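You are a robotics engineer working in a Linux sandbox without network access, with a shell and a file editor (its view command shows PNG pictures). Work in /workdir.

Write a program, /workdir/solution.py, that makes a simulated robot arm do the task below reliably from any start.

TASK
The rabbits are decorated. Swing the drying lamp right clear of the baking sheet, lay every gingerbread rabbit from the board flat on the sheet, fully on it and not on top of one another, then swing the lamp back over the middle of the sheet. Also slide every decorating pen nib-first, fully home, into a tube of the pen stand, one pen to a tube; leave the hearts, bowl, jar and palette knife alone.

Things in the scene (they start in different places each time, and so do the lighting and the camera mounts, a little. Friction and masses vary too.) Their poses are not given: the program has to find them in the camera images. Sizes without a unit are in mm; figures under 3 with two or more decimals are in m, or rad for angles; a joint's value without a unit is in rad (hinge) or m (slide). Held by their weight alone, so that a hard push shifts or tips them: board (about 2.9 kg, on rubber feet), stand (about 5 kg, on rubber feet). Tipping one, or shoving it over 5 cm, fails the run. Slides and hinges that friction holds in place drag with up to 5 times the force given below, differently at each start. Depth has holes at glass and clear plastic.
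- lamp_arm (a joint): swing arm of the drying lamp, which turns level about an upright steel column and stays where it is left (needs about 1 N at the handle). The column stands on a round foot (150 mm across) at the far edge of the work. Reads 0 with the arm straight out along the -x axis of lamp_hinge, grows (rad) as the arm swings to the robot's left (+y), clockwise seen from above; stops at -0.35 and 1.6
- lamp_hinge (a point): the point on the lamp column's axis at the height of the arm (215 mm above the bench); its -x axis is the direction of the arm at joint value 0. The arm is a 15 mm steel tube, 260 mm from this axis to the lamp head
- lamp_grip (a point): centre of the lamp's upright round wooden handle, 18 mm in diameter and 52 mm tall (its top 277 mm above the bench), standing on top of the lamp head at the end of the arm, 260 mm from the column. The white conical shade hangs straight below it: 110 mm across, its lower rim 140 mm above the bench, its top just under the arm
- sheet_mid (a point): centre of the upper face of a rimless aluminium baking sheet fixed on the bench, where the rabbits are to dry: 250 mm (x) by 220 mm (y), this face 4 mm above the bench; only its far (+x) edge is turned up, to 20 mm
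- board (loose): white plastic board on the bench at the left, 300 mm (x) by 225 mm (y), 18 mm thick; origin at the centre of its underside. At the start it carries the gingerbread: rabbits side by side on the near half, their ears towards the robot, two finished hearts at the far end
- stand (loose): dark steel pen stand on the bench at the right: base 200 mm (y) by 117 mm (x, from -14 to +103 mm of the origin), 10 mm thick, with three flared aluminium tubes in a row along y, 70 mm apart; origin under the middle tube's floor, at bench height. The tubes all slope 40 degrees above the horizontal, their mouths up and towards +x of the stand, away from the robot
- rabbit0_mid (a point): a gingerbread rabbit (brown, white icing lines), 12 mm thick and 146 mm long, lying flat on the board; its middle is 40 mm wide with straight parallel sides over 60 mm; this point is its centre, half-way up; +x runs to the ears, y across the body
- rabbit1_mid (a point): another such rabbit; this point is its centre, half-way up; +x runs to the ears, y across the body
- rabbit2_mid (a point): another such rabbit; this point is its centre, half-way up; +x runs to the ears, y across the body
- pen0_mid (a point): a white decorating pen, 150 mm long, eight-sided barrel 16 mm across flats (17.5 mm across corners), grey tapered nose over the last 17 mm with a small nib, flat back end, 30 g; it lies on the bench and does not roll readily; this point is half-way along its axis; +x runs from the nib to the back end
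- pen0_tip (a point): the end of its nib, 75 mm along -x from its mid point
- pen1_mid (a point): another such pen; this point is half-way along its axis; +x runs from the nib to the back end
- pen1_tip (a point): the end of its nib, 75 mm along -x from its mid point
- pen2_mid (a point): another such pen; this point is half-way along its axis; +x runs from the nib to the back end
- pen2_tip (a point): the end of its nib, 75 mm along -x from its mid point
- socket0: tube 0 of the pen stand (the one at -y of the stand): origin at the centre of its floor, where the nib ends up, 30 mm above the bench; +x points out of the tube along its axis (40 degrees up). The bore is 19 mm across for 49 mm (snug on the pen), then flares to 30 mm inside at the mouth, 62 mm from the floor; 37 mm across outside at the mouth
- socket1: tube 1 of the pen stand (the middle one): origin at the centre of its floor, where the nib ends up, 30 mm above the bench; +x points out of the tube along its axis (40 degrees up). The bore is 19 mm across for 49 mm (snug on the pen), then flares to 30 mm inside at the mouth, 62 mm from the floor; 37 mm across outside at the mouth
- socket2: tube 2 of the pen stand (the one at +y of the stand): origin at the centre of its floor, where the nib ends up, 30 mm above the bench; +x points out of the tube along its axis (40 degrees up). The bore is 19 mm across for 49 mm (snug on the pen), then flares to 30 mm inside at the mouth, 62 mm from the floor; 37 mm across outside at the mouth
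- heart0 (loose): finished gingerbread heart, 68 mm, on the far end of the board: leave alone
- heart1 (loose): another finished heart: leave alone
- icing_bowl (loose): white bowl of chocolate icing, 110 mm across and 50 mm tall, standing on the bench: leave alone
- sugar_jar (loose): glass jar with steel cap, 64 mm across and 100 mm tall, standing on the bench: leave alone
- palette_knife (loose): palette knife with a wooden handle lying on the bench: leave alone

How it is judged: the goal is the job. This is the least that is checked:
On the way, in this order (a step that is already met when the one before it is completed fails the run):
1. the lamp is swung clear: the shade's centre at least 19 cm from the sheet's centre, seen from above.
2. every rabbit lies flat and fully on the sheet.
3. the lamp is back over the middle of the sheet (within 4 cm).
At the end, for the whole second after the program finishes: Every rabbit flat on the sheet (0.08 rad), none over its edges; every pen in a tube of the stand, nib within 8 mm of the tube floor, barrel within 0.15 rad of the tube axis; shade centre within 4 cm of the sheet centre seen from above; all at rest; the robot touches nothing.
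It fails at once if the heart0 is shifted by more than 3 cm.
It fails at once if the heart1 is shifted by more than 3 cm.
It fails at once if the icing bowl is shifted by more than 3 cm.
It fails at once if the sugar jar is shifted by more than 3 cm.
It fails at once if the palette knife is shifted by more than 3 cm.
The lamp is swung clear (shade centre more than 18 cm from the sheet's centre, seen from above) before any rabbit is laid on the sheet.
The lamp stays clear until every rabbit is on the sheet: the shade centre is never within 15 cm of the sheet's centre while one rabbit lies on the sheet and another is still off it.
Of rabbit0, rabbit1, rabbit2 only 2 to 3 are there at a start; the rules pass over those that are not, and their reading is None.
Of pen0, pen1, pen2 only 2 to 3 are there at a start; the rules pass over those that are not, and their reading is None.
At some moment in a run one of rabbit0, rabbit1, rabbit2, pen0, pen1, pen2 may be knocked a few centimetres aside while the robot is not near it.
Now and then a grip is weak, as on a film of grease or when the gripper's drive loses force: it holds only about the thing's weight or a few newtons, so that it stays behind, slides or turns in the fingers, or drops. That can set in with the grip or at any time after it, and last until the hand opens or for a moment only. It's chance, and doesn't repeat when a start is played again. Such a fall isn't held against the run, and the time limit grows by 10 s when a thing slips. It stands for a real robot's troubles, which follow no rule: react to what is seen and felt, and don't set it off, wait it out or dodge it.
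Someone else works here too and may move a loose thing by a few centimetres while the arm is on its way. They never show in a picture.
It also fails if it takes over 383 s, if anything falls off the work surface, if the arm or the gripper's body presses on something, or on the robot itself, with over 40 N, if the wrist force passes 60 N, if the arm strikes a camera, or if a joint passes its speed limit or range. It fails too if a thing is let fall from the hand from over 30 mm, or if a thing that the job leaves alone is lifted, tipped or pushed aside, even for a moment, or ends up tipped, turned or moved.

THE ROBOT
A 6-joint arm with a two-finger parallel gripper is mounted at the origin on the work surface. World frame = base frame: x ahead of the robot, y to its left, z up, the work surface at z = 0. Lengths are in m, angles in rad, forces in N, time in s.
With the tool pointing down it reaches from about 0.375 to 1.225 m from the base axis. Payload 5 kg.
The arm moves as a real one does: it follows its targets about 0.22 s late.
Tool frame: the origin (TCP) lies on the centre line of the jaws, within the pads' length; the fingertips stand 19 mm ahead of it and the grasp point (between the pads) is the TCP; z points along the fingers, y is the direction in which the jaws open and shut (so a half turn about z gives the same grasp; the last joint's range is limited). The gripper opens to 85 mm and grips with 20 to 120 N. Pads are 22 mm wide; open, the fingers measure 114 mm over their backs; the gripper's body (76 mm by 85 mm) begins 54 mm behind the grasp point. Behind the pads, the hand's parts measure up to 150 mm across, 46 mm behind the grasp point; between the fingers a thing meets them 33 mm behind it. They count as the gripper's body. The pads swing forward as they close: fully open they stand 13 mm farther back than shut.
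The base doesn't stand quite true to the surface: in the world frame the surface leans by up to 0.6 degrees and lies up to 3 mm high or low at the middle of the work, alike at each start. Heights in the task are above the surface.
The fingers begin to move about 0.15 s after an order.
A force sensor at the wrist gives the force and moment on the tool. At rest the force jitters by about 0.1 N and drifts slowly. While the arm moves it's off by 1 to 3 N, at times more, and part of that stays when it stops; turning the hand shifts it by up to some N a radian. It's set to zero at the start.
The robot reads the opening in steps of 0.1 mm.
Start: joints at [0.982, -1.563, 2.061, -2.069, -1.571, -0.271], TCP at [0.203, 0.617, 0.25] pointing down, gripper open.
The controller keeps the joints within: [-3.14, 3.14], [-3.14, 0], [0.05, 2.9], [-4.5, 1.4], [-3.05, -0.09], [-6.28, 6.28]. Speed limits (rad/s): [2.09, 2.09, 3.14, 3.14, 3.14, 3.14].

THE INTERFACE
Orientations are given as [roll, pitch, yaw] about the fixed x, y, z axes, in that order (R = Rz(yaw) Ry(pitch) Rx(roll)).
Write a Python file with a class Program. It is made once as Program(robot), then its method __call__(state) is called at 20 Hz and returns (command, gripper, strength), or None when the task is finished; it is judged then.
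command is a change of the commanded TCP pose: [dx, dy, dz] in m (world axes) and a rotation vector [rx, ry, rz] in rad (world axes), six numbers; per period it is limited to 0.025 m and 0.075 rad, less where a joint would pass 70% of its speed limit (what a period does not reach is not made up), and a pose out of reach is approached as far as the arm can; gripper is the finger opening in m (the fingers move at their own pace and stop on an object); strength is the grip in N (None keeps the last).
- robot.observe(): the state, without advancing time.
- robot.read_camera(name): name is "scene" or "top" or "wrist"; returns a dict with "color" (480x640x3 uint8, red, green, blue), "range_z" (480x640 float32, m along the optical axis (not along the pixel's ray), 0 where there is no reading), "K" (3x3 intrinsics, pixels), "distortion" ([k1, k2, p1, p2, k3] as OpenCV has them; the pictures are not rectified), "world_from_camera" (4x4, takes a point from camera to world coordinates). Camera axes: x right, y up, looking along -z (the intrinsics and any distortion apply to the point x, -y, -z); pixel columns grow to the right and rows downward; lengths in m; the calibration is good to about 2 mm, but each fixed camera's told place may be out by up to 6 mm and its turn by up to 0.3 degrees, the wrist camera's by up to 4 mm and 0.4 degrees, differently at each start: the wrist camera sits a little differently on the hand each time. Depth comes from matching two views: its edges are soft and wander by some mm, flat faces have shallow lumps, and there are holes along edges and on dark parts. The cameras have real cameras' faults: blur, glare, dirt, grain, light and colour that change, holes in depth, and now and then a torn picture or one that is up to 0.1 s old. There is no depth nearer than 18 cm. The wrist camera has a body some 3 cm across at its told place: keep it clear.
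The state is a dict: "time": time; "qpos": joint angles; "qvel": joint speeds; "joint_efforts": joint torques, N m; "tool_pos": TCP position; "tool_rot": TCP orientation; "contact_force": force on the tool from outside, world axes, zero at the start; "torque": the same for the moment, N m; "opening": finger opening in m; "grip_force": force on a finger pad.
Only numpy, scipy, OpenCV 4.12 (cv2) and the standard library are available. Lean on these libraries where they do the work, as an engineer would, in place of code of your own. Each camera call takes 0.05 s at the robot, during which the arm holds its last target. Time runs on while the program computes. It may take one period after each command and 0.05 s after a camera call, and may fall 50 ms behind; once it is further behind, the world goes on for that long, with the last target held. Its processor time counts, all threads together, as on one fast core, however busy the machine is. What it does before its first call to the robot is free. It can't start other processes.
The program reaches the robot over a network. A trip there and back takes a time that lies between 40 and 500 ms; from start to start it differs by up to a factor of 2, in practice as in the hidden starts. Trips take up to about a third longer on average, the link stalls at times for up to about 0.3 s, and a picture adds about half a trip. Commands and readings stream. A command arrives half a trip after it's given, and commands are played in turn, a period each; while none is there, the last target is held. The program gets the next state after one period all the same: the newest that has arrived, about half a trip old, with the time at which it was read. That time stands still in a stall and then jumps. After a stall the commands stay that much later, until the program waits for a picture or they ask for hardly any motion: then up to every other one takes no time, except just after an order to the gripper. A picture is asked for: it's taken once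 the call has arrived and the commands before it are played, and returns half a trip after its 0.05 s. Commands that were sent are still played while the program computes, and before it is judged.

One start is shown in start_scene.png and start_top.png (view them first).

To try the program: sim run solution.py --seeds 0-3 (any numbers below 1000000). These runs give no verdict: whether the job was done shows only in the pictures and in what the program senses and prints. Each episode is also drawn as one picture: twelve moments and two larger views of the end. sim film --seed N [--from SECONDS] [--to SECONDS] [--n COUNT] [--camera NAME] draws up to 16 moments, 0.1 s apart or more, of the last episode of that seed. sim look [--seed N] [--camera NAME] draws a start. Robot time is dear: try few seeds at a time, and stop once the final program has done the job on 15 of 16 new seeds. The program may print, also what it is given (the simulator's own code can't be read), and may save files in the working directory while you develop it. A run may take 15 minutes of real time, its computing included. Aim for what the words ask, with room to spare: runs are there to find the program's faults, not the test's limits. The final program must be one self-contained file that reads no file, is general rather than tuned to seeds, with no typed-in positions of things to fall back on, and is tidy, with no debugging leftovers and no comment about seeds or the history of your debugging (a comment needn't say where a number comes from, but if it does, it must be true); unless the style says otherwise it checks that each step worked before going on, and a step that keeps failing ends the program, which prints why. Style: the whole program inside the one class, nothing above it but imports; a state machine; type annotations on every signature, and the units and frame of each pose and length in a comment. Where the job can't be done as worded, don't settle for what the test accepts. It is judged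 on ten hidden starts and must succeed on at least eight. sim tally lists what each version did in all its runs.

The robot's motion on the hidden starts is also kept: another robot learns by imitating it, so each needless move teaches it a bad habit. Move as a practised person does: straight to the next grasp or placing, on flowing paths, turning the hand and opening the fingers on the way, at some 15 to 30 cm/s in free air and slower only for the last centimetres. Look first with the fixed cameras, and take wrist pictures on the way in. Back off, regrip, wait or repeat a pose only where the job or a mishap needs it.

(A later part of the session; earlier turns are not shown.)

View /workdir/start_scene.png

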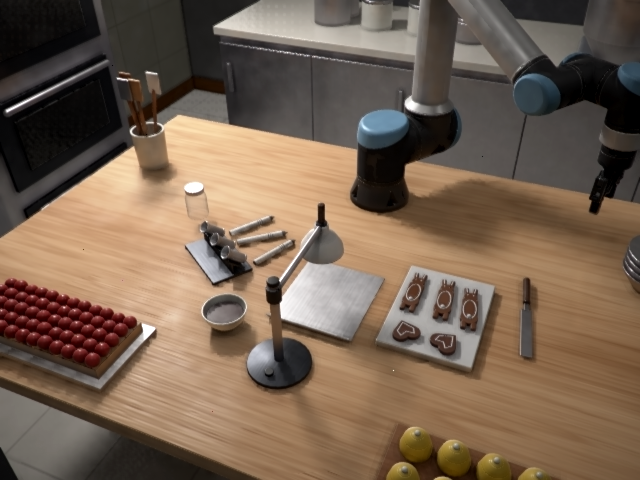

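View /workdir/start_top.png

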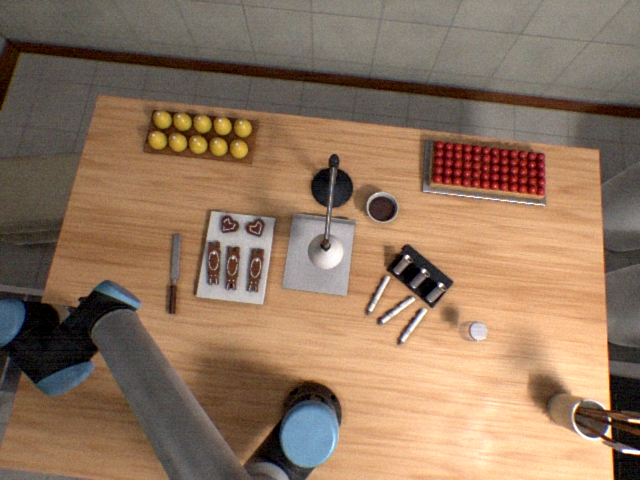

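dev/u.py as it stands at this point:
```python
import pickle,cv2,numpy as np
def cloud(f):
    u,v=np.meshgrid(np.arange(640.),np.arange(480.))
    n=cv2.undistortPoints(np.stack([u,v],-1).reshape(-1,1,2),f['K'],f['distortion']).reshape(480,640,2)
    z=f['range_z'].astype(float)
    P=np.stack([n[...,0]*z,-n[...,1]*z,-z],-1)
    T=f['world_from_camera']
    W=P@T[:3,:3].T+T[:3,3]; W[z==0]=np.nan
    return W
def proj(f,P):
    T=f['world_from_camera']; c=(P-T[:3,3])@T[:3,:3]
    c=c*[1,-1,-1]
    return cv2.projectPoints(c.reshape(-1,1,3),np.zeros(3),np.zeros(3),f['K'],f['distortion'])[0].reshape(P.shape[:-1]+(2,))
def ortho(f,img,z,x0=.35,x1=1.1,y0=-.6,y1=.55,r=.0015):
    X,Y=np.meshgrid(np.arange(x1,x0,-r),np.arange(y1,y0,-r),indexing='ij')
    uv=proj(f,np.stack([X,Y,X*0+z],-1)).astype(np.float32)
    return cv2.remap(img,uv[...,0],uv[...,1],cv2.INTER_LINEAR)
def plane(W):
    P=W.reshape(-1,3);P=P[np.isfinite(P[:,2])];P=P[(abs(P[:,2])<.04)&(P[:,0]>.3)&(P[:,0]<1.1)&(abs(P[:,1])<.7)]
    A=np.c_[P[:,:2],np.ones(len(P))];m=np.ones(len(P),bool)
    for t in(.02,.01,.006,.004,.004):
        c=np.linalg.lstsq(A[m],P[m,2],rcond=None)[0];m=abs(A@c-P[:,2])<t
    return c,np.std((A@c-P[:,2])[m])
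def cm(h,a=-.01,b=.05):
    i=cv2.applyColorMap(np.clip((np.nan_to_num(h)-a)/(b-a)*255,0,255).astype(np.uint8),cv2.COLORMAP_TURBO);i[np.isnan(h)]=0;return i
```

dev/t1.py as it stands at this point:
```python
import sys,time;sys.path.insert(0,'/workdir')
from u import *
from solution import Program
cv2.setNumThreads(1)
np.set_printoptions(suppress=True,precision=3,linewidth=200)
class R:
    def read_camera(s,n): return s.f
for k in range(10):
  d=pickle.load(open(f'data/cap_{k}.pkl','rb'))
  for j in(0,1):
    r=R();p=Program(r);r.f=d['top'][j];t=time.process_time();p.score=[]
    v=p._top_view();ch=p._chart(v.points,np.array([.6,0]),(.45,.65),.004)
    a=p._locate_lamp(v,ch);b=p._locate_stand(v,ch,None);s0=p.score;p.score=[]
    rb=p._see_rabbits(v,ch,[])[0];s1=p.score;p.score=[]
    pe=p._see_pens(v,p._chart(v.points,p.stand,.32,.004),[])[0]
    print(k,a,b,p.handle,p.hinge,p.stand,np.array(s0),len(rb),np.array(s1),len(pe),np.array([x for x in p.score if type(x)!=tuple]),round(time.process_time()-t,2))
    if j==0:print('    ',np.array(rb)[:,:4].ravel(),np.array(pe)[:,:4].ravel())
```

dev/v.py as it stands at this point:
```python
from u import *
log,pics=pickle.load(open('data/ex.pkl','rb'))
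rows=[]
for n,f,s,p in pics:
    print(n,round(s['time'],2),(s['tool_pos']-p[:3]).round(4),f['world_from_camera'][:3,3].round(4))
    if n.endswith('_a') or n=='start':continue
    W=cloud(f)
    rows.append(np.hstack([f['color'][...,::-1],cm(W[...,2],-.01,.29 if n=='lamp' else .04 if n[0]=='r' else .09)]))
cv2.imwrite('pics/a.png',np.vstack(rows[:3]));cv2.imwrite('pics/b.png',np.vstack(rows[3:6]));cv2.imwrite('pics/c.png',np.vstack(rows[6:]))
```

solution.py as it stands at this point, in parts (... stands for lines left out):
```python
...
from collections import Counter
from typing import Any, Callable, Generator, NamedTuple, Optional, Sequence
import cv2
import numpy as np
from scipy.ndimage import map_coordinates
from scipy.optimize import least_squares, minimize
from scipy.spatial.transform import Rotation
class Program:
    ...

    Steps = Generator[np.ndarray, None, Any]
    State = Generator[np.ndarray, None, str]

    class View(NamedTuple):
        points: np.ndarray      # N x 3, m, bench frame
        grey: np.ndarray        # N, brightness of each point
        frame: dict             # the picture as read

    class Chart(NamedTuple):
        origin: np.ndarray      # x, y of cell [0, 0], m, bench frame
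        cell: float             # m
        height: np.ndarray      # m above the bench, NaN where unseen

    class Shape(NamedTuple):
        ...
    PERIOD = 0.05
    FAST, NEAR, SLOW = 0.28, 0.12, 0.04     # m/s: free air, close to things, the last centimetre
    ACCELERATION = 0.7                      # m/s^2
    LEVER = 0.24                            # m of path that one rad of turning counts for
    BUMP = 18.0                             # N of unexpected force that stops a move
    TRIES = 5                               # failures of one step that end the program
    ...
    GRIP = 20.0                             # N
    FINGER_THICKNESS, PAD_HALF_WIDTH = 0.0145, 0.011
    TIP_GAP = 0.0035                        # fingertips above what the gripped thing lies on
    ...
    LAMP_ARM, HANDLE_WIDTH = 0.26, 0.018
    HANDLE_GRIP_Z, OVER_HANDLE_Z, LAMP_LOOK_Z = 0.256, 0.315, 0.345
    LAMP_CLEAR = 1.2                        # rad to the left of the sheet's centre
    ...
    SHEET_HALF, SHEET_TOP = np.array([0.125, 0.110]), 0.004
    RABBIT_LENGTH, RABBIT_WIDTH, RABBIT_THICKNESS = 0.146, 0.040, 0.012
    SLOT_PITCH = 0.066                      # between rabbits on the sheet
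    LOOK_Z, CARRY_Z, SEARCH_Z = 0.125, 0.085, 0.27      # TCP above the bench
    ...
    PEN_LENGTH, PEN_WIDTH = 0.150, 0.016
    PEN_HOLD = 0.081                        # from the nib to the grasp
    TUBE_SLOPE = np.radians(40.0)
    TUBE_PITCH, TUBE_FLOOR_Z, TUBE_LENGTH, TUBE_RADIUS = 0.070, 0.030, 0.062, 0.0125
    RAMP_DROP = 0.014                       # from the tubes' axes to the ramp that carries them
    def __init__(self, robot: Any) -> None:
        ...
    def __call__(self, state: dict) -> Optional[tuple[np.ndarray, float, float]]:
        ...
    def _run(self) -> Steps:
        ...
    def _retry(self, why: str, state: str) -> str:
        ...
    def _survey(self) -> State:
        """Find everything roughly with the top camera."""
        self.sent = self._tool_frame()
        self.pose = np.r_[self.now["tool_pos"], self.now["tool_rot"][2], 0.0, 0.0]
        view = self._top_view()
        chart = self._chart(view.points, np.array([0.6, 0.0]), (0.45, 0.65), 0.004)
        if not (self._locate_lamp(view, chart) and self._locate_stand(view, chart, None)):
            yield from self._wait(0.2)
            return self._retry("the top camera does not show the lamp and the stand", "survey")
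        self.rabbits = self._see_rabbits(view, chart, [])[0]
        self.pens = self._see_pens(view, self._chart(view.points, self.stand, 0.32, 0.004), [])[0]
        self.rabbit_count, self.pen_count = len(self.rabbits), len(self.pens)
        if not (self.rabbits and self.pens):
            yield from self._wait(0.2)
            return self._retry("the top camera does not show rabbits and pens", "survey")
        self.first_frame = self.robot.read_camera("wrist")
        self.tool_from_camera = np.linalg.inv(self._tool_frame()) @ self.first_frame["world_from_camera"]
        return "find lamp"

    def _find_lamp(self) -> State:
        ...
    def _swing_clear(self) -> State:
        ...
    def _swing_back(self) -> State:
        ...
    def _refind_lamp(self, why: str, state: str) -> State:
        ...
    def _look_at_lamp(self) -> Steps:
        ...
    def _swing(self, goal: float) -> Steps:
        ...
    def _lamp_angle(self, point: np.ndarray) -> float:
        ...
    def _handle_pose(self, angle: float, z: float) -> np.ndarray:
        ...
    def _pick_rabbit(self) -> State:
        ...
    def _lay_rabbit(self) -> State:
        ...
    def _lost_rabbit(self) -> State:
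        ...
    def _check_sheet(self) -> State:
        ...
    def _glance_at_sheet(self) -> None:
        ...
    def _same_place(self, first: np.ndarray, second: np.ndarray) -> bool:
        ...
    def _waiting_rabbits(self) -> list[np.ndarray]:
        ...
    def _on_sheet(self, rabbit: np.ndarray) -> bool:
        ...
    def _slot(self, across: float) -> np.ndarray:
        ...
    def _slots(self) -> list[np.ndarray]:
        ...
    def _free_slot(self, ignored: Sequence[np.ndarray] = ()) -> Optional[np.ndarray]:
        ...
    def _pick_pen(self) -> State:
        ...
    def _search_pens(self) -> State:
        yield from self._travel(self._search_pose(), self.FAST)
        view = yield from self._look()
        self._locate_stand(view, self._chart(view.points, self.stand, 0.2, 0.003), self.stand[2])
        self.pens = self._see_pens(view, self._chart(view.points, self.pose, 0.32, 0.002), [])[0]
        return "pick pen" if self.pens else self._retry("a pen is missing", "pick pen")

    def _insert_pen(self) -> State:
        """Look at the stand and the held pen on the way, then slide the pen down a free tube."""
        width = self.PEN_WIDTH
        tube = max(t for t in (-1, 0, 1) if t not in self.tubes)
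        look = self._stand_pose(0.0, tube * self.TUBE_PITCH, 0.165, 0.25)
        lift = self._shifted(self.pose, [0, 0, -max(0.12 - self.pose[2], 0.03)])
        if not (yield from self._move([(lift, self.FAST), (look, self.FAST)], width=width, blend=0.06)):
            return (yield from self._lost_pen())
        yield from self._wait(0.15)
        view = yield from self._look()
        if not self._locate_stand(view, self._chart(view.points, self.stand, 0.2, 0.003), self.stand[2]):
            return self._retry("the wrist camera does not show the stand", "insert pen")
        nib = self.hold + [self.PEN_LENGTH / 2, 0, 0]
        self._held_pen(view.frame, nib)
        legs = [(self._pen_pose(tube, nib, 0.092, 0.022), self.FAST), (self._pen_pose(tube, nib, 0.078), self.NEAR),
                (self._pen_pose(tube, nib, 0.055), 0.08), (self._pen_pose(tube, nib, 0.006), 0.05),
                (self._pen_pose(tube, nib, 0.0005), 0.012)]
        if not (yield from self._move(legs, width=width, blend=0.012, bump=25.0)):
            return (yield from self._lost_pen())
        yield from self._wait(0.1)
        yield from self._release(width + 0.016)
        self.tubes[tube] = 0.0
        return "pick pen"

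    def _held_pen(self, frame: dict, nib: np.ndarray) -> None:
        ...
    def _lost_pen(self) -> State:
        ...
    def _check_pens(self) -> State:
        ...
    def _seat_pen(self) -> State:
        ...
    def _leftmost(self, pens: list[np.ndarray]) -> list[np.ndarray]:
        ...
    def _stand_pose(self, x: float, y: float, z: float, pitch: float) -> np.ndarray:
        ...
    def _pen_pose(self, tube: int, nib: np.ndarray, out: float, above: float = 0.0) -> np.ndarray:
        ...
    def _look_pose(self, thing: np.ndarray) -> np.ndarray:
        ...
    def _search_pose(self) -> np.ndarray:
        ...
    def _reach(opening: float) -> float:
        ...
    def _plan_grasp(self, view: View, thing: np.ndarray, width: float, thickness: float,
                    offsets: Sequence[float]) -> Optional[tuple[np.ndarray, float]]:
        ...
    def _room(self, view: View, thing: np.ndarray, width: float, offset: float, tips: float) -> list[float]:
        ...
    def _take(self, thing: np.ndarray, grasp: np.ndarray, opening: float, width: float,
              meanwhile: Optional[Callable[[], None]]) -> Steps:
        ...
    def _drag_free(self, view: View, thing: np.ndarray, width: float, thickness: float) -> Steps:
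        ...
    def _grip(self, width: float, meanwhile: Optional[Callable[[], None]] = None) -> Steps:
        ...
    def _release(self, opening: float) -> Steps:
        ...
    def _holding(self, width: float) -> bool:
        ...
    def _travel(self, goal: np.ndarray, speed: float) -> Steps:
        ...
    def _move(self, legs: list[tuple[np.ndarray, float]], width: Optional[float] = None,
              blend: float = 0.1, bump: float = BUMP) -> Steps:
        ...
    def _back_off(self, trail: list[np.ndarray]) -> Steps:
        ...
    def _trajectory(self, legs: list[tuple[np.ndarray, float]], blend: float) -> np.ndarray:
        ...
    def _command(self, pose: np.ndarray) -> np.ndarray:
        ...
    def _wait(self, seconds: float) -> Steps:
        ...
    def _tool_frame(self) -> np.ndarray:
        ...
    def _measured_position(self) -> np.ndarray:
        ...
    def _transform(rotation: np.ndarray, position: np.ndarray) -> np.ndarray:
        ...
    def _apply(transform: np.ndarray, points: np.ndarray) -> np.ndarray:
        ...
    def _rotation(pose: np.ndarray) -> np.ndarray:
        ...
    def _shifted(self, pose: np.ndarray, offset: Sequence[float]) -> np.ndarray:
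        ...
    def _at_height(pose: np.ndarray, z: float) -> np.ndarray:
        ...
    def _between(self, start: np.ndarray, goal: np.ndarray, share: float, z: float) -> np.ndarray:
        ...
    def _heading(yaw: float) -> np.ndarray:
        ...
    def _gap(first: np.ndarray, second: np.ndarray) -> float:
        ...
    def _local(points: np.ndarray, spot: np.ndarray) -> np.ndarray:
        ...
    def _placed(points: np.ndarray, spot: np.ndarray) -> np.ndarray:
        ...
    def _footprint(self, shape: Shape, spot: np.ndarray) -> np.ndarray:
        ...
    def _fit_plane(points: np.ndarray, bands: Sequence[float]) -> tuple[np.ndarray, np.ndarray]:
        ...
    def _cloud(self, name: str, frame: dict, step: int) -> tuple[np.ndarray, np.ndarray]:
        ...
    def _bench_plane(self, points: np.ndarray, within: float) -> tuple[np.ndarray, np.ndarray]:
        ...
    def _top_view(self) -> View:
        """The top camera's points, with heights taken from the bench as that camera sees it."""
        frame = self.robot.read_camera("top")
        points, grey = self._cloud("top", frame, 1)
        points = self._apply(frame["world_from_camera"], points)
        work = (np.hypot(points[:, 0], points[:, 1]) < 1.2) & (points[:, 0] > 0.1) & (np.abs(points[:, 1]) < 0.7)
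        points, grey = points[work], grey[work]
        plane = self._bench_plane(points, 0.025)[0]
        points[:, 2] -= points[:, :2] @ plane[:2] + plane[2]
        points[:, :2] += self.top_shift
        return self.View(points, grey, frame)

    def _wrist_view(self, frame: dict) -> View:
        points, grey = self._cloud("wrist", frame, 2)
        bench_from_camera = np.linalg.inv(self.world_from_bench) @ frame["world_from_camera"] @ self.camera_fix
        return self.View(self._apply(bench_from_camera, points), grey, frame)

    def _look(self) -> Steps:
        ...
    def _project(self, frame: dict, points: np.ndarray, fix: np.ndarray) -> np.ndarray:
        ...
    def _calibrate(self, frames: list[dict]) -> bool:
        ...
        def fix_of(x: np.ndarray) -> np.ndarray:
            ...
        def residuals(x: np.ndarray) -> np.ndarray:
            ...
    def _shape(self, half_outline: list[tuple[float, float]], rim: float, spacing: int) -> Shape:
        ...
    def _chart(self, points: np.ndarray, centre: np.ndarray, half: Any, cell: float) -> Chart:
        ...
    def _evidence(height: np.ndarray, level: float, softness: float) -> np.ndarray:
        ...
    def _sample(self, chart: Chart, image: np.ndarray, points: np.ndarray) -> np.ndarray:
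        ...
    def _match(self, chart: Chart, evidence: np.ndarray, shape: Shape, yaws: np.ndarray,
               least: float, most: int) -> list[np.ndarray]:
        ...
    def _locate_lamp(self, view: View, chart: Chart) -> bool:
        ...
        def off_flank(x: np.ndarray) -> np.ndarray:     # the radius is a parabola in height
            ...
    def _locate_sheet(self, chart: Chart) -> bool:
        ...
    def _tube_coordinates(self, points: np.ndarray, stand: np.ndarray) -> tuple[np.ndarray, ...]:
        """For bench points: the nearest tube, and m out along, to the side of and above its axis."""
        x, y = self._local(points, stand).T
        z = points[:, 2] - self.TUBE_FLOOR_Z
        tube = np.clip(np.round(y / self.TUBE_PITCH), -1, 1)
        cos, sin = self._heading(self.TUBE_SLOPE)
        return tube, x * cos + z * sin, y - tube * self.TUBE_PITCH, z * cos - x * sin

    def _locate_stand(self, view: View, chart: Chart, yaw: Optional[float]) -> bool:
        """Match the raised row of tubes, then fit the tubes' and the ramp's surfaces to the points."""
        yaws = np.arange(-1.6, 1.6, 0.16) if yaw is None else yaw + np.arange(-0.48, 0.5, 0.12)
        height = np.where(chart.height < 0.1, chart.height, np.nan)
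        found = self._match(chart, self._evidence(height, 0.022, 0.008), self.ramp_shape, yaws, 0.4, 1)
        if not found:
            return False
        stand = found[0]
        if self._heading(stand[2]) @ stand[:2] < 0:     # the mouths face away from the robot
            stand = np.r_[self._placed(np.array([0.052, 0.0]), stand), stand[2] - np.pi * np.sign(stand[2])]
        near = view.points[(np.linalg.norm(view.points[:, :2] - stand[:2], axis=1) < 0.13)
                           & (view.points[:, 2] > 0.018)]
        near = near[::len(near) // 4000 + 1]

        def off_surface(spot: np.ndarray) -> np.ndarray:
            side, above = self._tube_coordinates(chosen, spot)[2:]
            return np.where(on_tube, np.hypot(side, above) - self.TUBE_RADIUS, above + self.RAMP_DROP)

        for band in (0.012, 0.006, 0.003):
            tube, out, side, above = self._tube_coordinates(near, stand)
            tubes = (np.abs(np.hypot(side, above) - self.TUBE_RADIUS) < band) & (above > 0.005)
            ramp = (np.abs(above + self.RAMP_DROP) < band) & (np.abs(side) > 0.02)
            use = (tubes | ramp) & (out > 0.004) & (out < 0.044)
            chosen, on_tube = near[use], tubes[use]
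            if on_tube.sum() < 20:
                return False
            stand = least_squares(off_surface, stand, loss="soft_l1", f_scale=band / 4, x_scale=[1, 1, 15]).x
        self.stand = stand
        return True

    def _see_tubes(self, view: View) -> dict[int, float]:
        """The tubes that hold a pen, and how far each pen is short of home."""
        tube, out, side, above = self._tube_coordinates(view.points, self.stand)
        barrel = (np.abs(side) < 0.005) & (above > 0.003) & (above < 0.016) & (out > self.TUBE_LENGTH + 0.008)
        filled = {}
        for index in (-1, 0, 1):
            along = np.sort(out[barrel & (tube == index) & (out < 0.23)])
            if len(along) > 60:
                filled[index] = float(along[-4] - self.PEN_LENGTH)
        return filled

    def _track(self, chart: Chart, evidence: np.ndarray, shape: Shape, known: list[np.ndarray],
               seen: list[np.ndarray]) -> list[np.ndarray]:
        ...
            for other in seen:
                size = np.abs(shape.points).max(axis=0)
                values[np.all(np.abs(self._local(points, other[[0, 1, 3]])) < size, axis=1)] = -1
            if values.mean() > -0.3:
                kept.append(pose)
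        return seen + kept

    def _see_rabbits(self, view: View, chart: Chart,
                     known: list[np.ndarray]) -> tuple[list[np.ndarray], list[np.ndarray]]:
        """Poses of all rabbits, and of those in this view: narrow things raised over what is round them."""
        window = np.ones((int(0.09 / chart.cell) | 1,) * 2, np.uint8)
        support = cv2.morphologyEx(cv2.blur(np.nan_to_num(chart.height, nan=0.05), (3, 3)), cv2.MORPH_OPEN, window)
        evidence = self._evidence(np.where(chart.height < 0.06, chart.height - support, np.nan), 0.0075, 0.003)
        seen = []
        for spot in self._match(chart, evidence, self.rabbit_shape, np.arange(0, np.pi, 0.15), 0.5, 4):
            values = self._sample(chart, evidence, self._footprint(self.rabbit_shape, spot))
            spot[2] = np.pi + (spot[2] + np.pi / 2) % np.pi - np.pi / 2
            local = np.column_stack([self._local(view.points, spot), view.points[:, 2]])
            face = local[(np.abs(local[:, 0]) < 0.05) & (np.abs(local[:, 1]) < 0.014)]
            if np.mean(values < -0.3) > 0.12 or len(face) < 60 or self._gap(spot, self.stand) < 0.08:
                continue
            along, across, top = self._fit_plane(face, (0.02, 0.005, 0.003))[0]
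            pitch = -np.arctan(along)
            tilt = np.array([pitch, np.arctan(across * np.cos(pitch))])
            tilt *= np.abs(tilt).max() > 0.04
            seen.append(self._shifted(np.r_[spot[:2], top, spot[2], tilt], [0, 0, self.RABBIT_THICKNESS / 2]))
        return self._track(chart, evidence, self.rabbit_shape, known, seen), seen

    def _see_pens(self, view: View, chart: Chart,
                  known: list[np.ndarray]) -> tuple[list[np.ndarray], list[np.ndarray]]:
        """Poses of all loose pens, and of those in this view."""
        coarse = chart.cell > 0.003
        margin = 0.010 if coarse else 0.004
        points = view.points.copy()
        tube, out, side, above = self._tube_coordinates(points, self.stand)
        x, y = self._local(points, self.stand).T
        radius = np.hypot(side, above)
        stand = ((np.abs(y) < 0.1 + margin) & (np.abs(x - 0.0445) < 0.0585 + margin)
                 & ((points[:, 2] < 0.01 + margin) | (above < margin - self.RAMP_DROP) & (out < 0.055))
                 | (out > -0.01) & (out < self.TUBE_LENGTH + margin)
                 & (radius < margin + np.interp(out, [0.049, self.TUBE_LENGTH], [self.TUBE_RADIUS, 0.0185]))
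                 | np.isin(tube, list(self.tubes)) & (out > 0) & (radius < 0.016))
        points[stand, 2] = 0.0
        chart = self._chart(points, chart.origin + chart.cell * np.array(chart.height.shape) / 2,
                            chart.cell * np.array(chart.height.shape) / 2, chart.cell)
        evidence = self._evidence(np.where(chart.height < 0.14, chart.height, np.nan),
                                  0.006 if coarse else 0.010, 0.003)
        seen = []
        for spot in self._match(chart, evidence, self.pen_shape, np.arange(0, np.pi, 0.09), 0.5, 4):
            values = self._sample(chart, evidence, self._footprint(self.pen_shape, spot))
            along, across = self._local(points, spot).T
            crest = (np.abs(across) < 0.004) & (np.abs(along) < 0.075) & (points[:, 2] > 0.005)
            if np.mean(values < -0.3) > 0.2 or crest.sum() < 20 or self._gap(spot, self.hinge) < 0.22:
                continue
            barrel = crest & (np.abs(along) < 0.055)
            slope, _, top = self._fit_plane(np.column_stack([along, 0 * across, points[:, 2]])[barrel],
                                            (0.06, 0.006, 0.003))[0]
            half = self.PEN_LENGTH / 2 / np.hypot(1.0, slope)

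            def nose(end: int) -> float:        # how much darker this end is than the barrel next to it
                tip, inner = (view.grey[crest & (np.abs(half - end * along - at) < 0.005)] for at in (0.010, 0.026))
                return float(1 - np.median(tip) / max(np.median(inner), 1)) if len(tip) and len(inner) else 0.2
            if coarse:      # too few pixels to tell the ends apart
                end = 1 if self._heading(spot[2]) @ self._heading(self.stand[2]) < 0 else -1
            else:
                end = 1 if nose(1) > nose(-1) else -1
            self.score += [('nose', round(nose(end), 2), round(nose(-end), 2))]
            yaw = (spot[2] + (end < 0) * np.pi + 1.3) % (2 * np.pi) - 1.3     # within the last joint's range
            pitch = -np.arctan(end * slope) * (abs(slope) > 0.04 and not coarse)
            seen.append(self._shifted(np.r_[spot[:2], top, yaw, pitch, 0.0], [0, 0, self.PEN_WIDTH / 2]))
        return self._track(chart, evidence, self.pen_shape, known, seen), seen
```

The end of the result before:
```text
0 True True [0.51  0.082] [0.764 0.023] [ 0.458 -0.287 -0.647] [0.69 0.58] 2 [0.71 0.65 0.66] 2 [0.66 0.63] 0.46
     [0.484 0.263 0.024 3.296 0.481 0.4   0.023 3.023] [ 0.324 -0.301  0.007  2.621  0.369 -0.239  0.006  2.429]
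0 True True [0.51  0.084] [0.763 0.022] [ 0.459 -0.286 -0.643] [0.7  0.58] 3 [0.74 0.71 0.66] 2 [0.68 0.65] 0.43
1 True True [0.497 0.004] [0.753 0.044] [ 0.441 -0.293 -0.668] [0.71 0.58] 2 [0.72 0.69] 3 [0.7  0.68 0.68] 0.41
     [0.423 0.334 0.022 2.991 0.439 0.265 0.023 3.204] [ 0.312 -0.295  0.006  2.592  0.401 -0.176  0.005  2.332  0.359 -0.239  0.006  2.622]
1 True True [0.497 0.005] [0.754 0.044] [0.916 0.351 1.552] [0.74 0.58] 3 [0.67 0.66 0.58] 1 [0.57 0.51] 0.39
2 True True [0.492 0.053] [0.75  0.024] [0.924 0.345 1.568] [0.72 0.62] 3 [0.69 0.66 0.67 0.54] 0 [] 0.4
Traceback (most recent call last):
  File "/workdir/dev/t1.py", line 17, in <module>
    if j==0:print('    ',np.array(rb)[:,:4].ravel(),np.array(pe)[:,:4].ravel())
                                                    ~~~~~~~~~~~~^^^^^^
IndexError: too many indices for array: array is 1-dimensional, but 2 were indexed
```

```bash
cd /workdir; python3 - <<'E'
s=open('solution.py').read()
a=s.index('    def _locate_stand(');b=s.index('    def _see_tubes(')
s=s[:a]+'''    def _on_stand(self, points: np.ndarray, stand: np.ndarray, margin: float) -> np.ndarray:
        """Which bench points are within margin m of the stand's base, ramp or tubes."""
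        out, side, above = self._tube_coordinates(points, stand)[1:]
        x, y = self._local(points, stand).T
        over_base = (np.abs(y) < 0.100 + margin) & (x > -0.014 - margin) & (x < 0.103 + margin)
        ramp = (above < margin - self.RAMP_DROP) & (out < 0.055)
        outside = np.interp(out, [0.049, self.TUBE_LENGTH], [self.TUBE_RADIUS, 0.0185])
        tubes = (out > -0.01) & (out < self.TUBE_LENGTH + margin) & (np.hypot(side, above) < outside + margin)
        return over_base & ((points[:, 2] < 0.010 + margin) | ramp) | tubes

    def _locate_stand(self, view: View, yaw: Optional[float]) -> bool:
        """Match the raised row of tubes: anywhere on the right, or near the stand's last spot and yaw."""
        if yaw is None:
            chart, yaws = self._chart(view.points, np.array([0.55, -0.33]), 0.32, 0.004), np.arange(-1.6, 1.6, 0.16)
        else:
            chart, yaws = self._chart(view.points, self.stand, 0.18, 0.003), yaw + np.arange(-0.48, 0.5, 0.12)
        evidence = self._evidence(np.where(chart.height < 0.1, chart.height, np.nan), 0.022, 0.008)
        for spot in self._match(chart, evidence, self.ramp_shape, yaws, 0.4, 3 if yaw is None else 1):
            if self._heading(spot[2]) @ spot[:2] < 0:       # the mouths face away from the robot
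                spot = np.r_[self._placed(np.array([0.052, 0.0]), spot), spot[2] - np.pi * np.sign(spot[2])]
            stand = self._fit_stand(view, spot)
            if stand is not None:
                self.stand = stand
                return True
        return False

    def _fit_stand(self, view: View, stand: np.ndarray) -> Optional[np.ndarray]:
        """Refine a spot by fitting the tubes' and the ramp's surfaces; None if they do not fit."""
        x, y = self._local(view.points, stand).T
        near = view.points[(np.abs(x - 0.025) < 0.05) & (np.abs(y) < 0.1) & (view.points[:, 2] > 0.02)]
        near = near[::len(near) // 4000 + 1]

        def off_surface(spot: np.ndarray) -> np.ndarray:
            side, above = self._tube_coordinates(near[use], spot)[2:]
            return np.where(tubes[use], np.hypot(side, above) - self.TUBE_RADIUS, above + self.RAMP_DROP)

        for band in (0.012, 0.006, 0.003):
            tube, out, side, above = self._tube_coordinates(near, stand)
            tubes = (np.abs(np.hypot(side, above) - self.TUBE_RADIUS) < band) & (above > 0.005)
            ramp = (np.abs(above + self.RAMP_DROP) < band) & (np.abs(side) > 0.02)
            use = (tubes | ramp) & (out > 0.004) & (out < 0.044)
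            if np.sum(use & tubes) < 15:
                return None
            stand = least_squares(off_surface, stand, loss="soft_l1", f_scale=band / 4, x_scale=[1, 1, 15],
                                  xtol=1e-4).x
        self.score += [round(use.mean(), 2), round(np.mean(self._on_stand(near, stand, 0.006)), 2)]
        return stand if np.mean(self._on_stand(near, stand, 0.006)) > 0.6 and use.mean() > 0.15 else None

'''+s[b:]
a=s.index('        tube, out, side, above = self._tube_coordinates(points, self.stand)\n        x, y');b=s.index('        evidence = self._evidence(np.where(chart.height < 0.14')
s=s[:a]+'''        tube, out, side, above = self._tube_coordinates(points, self.stand)
        stowed = np.isin(tube, list(self.tubes)) & (out > 0) & (np.hypot(side, above) < 0.016)
        points[stowed | self._on_stand(points, self.stand, 0.010 if coarse else 0.004), 2] = 0.0
        chart = self._chart(points, centre, half, cell)
'''+s[b:]
s=s.replace('''    def _see_pens(self, view: View, chart: Chart,
                  known''','''    def _see_pens(self, view: View, centre: np.ndarray, half: float,
                  known''')
s=s.replace('''        coarse = chart.cell > 0.003
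        margin = 0.010 if coarse else 0.004
''','''        coarse, cell = view.cell > 0.003, view.cell
''')
s=s.replace("half = self.PEN_LENGTH / 2 / np.hypot","reach = self.PEN_LENGTH / 2 / np.hypot").replace("np.abs(half - end * along","np.abs(reach - end * along")
s=s.replace('''    def _see_rabbits(self, view: View, chart: Chart,
                     known''','''    def _see_rabbits(self, view: View, centre: np.ndarray, half: float,
                     known''')
s=s.replace('''        window = np.ones(''','''        chart = self._chart(view.points, centre, half, view.cell)
        window = np.ones(''')
s=s.replace('''            values = self._sample(chart, evidence, self._footprint(self.rabbit_shape, spot))
''','''            values = self._sample(chart, evidence, self._placed(0.75 * self._footprint(self.rabbit_shape, np.zeros(3)), spot))
''')
import re
s=re.sub(r'(_see_(?:pens|rabbits))\(view, self\._chart\(view\.points, ([\w.]+), ([\d.]+), [\d.]+\)',r'\1(view, \2, \3',s)
s=s.replace("self._see_rabbits(view, chart, [])","self._see_rabbits(view, self.handle + [0.0, 0.3], 0.3, [])")
s=s.replace("self._locate_stand(view, chart, None)","self._locate_stand(view, None)").replace("self._locate_stand(view, self._chart(view.points, self.stand, 0.2, 0.003), ","self._locate_stand(view, ")
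s=s.replace("        frame: dict             # the","        cell: float             # m, the chart cell that suits the camera's distance\n        frame: dict             # the")
s=s.replace("self.View(points, grey, frame)","self.View(points, grey, 0.004, frame)").replace("points), grey, frame)","points), grey, 0.002, frame)")
open('solution.py','w').write(s)
s=open('dev/t1.py').read()
s=s.replace("_locate_stand(v,ch,None)","_locate_stand(v,None)").replace("_see_rabbits(v,ch,[])","_see_rabbits(v,p.handle+[0,.3],.3,[])").replace("p._chart(v.points,p.stand,.32,.004)","p.stand,.32")
s=s.replace("if j==0:","if j==0 and pe:")
open('dev/t1.py','w').write(s)
E
export OMP_NUM_THREADS=1 OPENBLAS_NUM_THREADS=1; python3 dev/t1.py
cat > dev/t2.py <<'E'
import sys,time;sys.path.insert(0,'/workdir')
from u import *
from solution import Program
cv2.setNumThreads(1)
np.set_printoptions(suppress=True,precision=4,linewidth=200)
log,pics=pickle.load(open('data/ex.pkl','rb'));D={n:f for n,f,s,p in pics}
p=Program(None);p.now=pics[0][2];p.score=[]
p.tool_from_camera=np.linalg.inv(p._tool_frame())@D['start']['world_from_camera']
def T(n,f):
    p.score=[];t=time.process_time();r=f();print(n,r,[x if type(x)==tuple else float(x) for x in p.score],'t',round(time.process_time()-t,3));return r
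T('cal',lambda:p._calibrate([D['start'],D['lamp']]));print(p.camera_fix,p.world_from_bench)
for n in D:
    v=p._wrist_view(D[n]);pl,Q=p._bench_plane(v.points,.004);print(n,pl[:2],Q[:,2].mean())
for n in('lamp','lamp_a'):
    v=p._wrist_view(D[n]);ch=p._chart(v.points,np.array([.5,0]),.3,.003)
    T(n,lambda:(p._locate_lamp(v,ch),p._locate_sheet(ch),p.handle,p.hinge,p.sheet))
p.stand=np.array([.44,-.29,-.66])
for n in('st','st_a','st2','pen'):
    v=p._wrist_view(D[n]);T(n,lambda:(p._locate_stand(v,-.66),p.stand))
p.stand=np.array([.441,-.30,-.67])
for n in('rab','rab2','rab_a'):
    v=p._wrist_view(D[n]);rb=T(n,lambda:np.array(p._see_rabbits(v,np.array([.43,.33]),.27,[])[0]))
    for r in rb:print(p._room(v,r,.04,0,.0025))
for n in('pen','pen2','shut'):
    v=p._wrist_view(D[n]);rb=T(n,lambda:np.array(p._see_pens(v,np.array([.36,-.25]),.22,[])[0]))
E
python3 dev/t2.py
```

```text
0 True True [0.51  0.082] [0.764 0.023] [ 0.458 -0.287 -0.646] [0.69 0.58 0.47 0.42 0.28 0.96] 3 [0.71 0.65 0.65] 2 [0.66 0.63] 0.31
     [0.483 0.263 0.024 3.295 0.481 0.401 0.023 3.024 0.499 0.327 0.022 3.229] [ 0.324 -0.301  0.007  2.622  0.368 -0.239  0.006  2.426]
0 True True [0.51  0.084] [0.763 0.022] [ 0.459 -0.286 -0.643] [0.7  0.58 0.48 0.42 0.29 0.97] 3 [0.75 0.68 0.7 ] 2 [0.68 0.65] 0.27
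1 True True [0.497 0.004] [0.753 0.044] [ 0.441 -0.293 -0.667] [0.71 0.58 0.48 0.41 0.26 0.98] 2 [0.72 0.67] 3 [0.7  0.68 0.68] 0.29
     [0.422 0.335 0.022 2.995 0.439 0.265 0.023 3.215] [ 0.312 -0.295  0.006  2.592  0.401 -0.176  0.005  2.331  0.359 -0.239  0.006  2.623]
1 True True [0.497 0.005] [0.754 0.044] [ 0.442 -0.292 -0.684] [0.74 0.56 0.46 0.41 0.28 0.98] 3 [0.67 0.65 0.58] 3 [0.7  0.66 0.64] 0.31
2 True True [0.492 0.053] [0.75  0.024] [ 0.463 -0.294 -0.553] [0.72 0.56 0.49 0.41 0.28 0.96] 4 [0.7  0.66 0.66 0.53] 2 [0.72 0.73 0.51] 0.31
     [0.484 0.325 0.024 3.292 0.482 0.255 0.025 3.03  0.478 0.398 0.024 3.065 0.268 0.533 0.007 2.987] [ 0.367 -0.249  0.006  2.567  0.332 -0.31   0.006  2.388]
2 True True [0.492 0.052] [0.751 0.023] [ 0.462 -0.295 -0.578] [0.71 0.59 0.49 0.41 0.31 0.97] 3 [0.65 0.64 0.59] 2 [0.7  0.69 0.52] 0.32
3 True True [ 0.488 -0.046] [0.739 0.023] [ 0.453 -0.299 -0.597] [0.73 0.63 0.48 0.42 0.29 0.97] 4 [0.69 0.73 0.69 0.53] 3 [0.71 0.69 0.65] 0.32
     [0.454 0.386 0.024 2.995 0.445 0.32  0.024 3.25  0.44  0.252 0.024 3.062 0.316 0.513 0.005 3.223] [ 0.366 -0.246  0.006  2.706  0.408 -0.191  0.004  2.302  0.323 -0.31   0.004  2.309]
3 True True [ 0.487 -0.044] [0.739 0.019] [ 0.453 -0.297 -0.648] [0.74 0.59 0.49 0.42 0.3  0.97] 3 [0.69 0.73 0.65] 3 [0.7  0.74 0.62] 0.3
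4 True True [0.518 0.06 ] [0.776 0.027] [ 0.456 -0.293 -0.644] [0.76 0.59 0.48 0.41 0.29 0.97] 2 [0.73 0.65] 3 [0.71 0.7  0.64] 0.31
     [0.486 0.407 0.023 3.18  0.483 0.334 0.024 3.111] [ 0.324 -0.3    0.005  2.742  0.412 -0.189  0.004  2.469  0.36  -0.244  0.007  2.242]
4 True True [0.518 0.06 ] [0.776 0.028] [ 0.456 -0.295 -0.653] [0.74 0.56 0.49 0.41 0.27 0.96] 3 [0.71 0.63 0.52] 3 [0.7  0.7  0.67] 0.32
5 True True [ 0.52  -0.029] [0.772 0.036] [ 0.47  -0.308 -0.517] [0.71 0.61 0.48 0.41 0.3  0.97] 3 [0.69 0.68 0.71] 3 [0.73 0.7  0.6 ] 0.32
     [0.499 0.403 0.026 3.143 0.503 0.332 0.026 3.116 0.516 0.262 0.023 3.196] [ 0.34  -0.327  0.006  2.823  0.407 -0.193  0.007  2.428  0.38  -0.27   0.006  2.492]
5 True True [ 0.519 -0.028] [0.772 0.034] [ 0.469 -0.307 -0.5  ] [0.71 0.63 0.49 0.42 0.26 0.96] 4 [0.69 0.68 0.7  0.5 ] 3 [0.73 0.7  0.63] 0.31
6 True True [0.511 0.104] [0.759 0.025] [ 0.475 -0.308 -0.602] [0.67 0.58 0.48 0.41 0.28 0.98] 2 [0.65 0.66] 2 [0.7  0.64] 0.31
     [0.45  0.247 0.024 2.97  0.434 0.318 0.023 3.141] [ 0.344 -0.318  0.007  2.66   0.428 -0.205  0.006  2.367]
6 True True [0.511 0.103] [0.76  0.026] [ 0.479 -0.309 -0.601] [0.7  0.57 0.48 0.42 0.28 0.97] 2 [0.66 0.68] 2 [0.69 0.71] 0.31
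7 True True [0.505 0.012] [0.763 0.037] [ 0.458 -0.318 -0.654] [0.71 0.6  0.49 0.42 0.26 0.96] 3 [0.67 0.64 0.61] 2 [0.73 0.68] 0.31
     [0.473 0.32  0.024 2.961 0.457 0.393 0.024 3.298 0.459 0.247 0.024 3.024] [ 0.326 -0.319  0.005  2.533  0.372 -0.267  0.006  2.697]
7 True True [0.506 0.012] [0.765 0.036] [ 0.458 -0.319 -0.638] [0.73 0.59 0.48 0.42 0.26 0.98] 3 [0.71 0.66 0.62] 2 [0.67 0.66] 0.3
8 True True [0.494 0.087] [0.749 0.034] [ 0.456 -0.296 -0.682] [0.74 0.55 0.49 0.41 0.25 0.97] 3 [0.71 0.7  0.68] 3 [0.71 0.66 0.67] 0.32
     [0.455 0.384 0.024 2.896 0.467 0.315 0.024 3.249 0.452 0.248 0.023 3.023] [ 0.412 -0.189  0.006  2.389  0.367 -0.243  0.007  2.232  0.325 -0.302  0.007  2.476]
8 True True [0.494 0.087] [0.748 0.033] [ 0.458 -0.296 -0.687] [0.75 0.57 0.49 0.41 0.27 0.95] 4 [0.72 0.66 0.59 0.52] 3 [0.67 0.69 0.63] 0.33
9 True True [0.521 0.055] [0.779 0.023] [ 0.451 -0.28  -0.628] [0.7  0.6  0.49 0.42 0.27 0.97] 3 [0.72 0.68 0.64] 3 [0.7  0.66 0.69] 0.34
     [0.477 0.399 0.023 2.984 0.479 0.326 0.022 3.231 0.474 0.262 0.024 3.055] [ 0.365 -0.231  0.006  2.329  0.318 -0.292  0.005  2.265  0.406 -0.174  0.004  2.373]
9 True True [0.52  0.056] [0.778 0.025] [ 0.45 -0.28 -0.66] [0.72 0.62 0.48 0.41 0.29 0.98] 3 [0.7  0.67 0.65] 3 [0.68 0.69 0.67] 0.31
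cal True [] t 0.084
[[ 1.      0.0022 -0.0019  0.0029]
 [-0.0022  1.     -0.0031  0.0018]
 [ 0.0019  0.0031  1.      0.0006]
 [ 0.      0.      0.      1.    ]] [[ 1.      0.      0.0061  0.    ]
 [ 0.      1.     -0.0046  0.    ]
 [-0.0061  0.0046  1.      0.0015]
 [ 0.      0.      0.      1.    ]]
start [-0.0002 -0.0002] -2.3306042810501106e-05
lamp_a [0.0007 0.0003] -4.648056271771482e-06
lamp [0.0007 0.0004] 1.2472432940007084e-06
rab_a [-0.      0.0006] 5.0004624623859286e-05
rab [-0.0004  0.0008] 9.294749961832557e-05
rab2_a [-0.0007  0.0007] 4.6043287150695555e-05
rab2 [-0.0001  0.0008] 0.00013239899509993056
pen_a [ 0.0005 -0.0001] 0.00013113711042479136
pen [ 0.0009 -0.0004] 0.0003285681196836829
pen2_a [ 0.0007 -0.0003] 0.0001493108544301109
pen2 [0.0005 0.    ] 0.0003337985258328629
st_a [0.001  0.0008] 0.00030683646709602457
st [0.0014 0.0006] 0.00028466400849805904
st2_a [0.0019 0.0013] 0.0001473251700745952
st2 [0.002  0.0016] 0.0002208997532980681
st3_a [0.0019 0.0019] -1.3955987176985167e-05
st3 [0.0025 0.0019] 2.8815198282680007e-05
shut_a [ 0.0006 -0.0006] 0.0004288348527623252
shut [ 0.001  -0.0008] 0.00047624997642305817
lamp (True, True, array([ 0.5016, -0.0024]), array([0.7584, 0.038 ]), array([0.4958, 0.0362, 0.0409])) [0.61, 0.57] t 0.079
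lamp_a (True, True, array([ 0.5012, -0.0023]), array([0.758 , 0.0384]), array([0.4958, 0.0367, 0.0498])) [0.61, 0.56] t 0.077
st (True, array([ 0.4421, -0.2986, -0.6699])) [0.46, 0.49, 0.99] t 0.033
st_a (True, array([ 0.442 , -0.2987, -0.6702])) [0.47, 0.52, 0.99] t 0.034
st2 (True, array([ 0.4524, -0.2857, -0.6678])) [0.44, 0.22, 0.73] t 0.033
pen (False, array([ 0.4524, -0.2857, -0.6678])) [] t 0.02
rab [[ 0.4297  0.3266  0.0246  2.9886  0.      0.    ]
 [ 0.4292  0.4005  0.0246  3.2907  0.     -0.    ]
 [ 0.4403  0.2572  0.0245  3.2246  0.     -0.    ]] [0.87, 0.8, 0.71] t 0.049
[np.float64(0.04934900213138035), np.float64(0.053347008196171004)]
[np.float64(0.05382426977265711), inf]
[inf, np.float64(0.04819527916728172)]
rab2 [[ 0.4298  0.3265  0.0246  2.9884  0.     -0.    ]
 [ 0.4296  0.4006  0.0246  3.2873  0.      0.    ]
 [ 0.4398  0.257   0.0245  3.2263  0.     -0.    ]] [0.87, 0.79, 0.64] t 0.051
[np.float64(0.04858442507352677), np.float64(0.0539331594470817)]
[np.float64(0.05390654342913707), inf]
[inf, np.float64(0.04668852274712679)]
rab_a [[ 0.4303  0.4008  0.0245  3.2859  0.      0.    ]
 [ 0.4298  0.3266  0.0244  2.9838  0.     -0.    ]
 [ 0.4412  0.2576  0.0245  3.2224  0.      0.    ]] [0.82, 0.85, 0.8] t 0.051
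[np.float64(0.05296886735627037), inf]
[np.float64(0.049459214129369516), np.float64(0.053015523550381576)]
[inf, np.float64(0.04627236582354258)]
pen [[ 0.4031 -0.1831  0.0082  2.335   0.      0.    ]
 [ 0.3146 -0.3022  0.0082  2.6115  0.      0.    ]
 [ 0.3591 -0.2475  0.0082  2.6289 -0.      0.    ]] [0.85, 0.83, 0.84, ('nose', 0.3, 0.05), ('nose', 0.34, 0.05), ('nose', 0.38, 0.03)] t 0.064
pen2 [[ 0.4028 -0.1827  0.0082  2.3363 -0.      0.    ]
 [ 0.3615 -0.2488  0.0082  2.6333 -0.      0.    ]
 [ 0.3129 -0.3015  0.0083  2.6124  0.      0.    ]] [0.86, 0.82, 0.77, ('nose', 0.33, 0.06), ('nose', 0.23, 0.03), ('nose', 0.33, 0.11)] t 0.063
shut [[ 0.318  -0.3016  0.0085  2.6122  0.      0.    ]] [0.86, ('nose', 0.26, 0.17)] t 0.049
```

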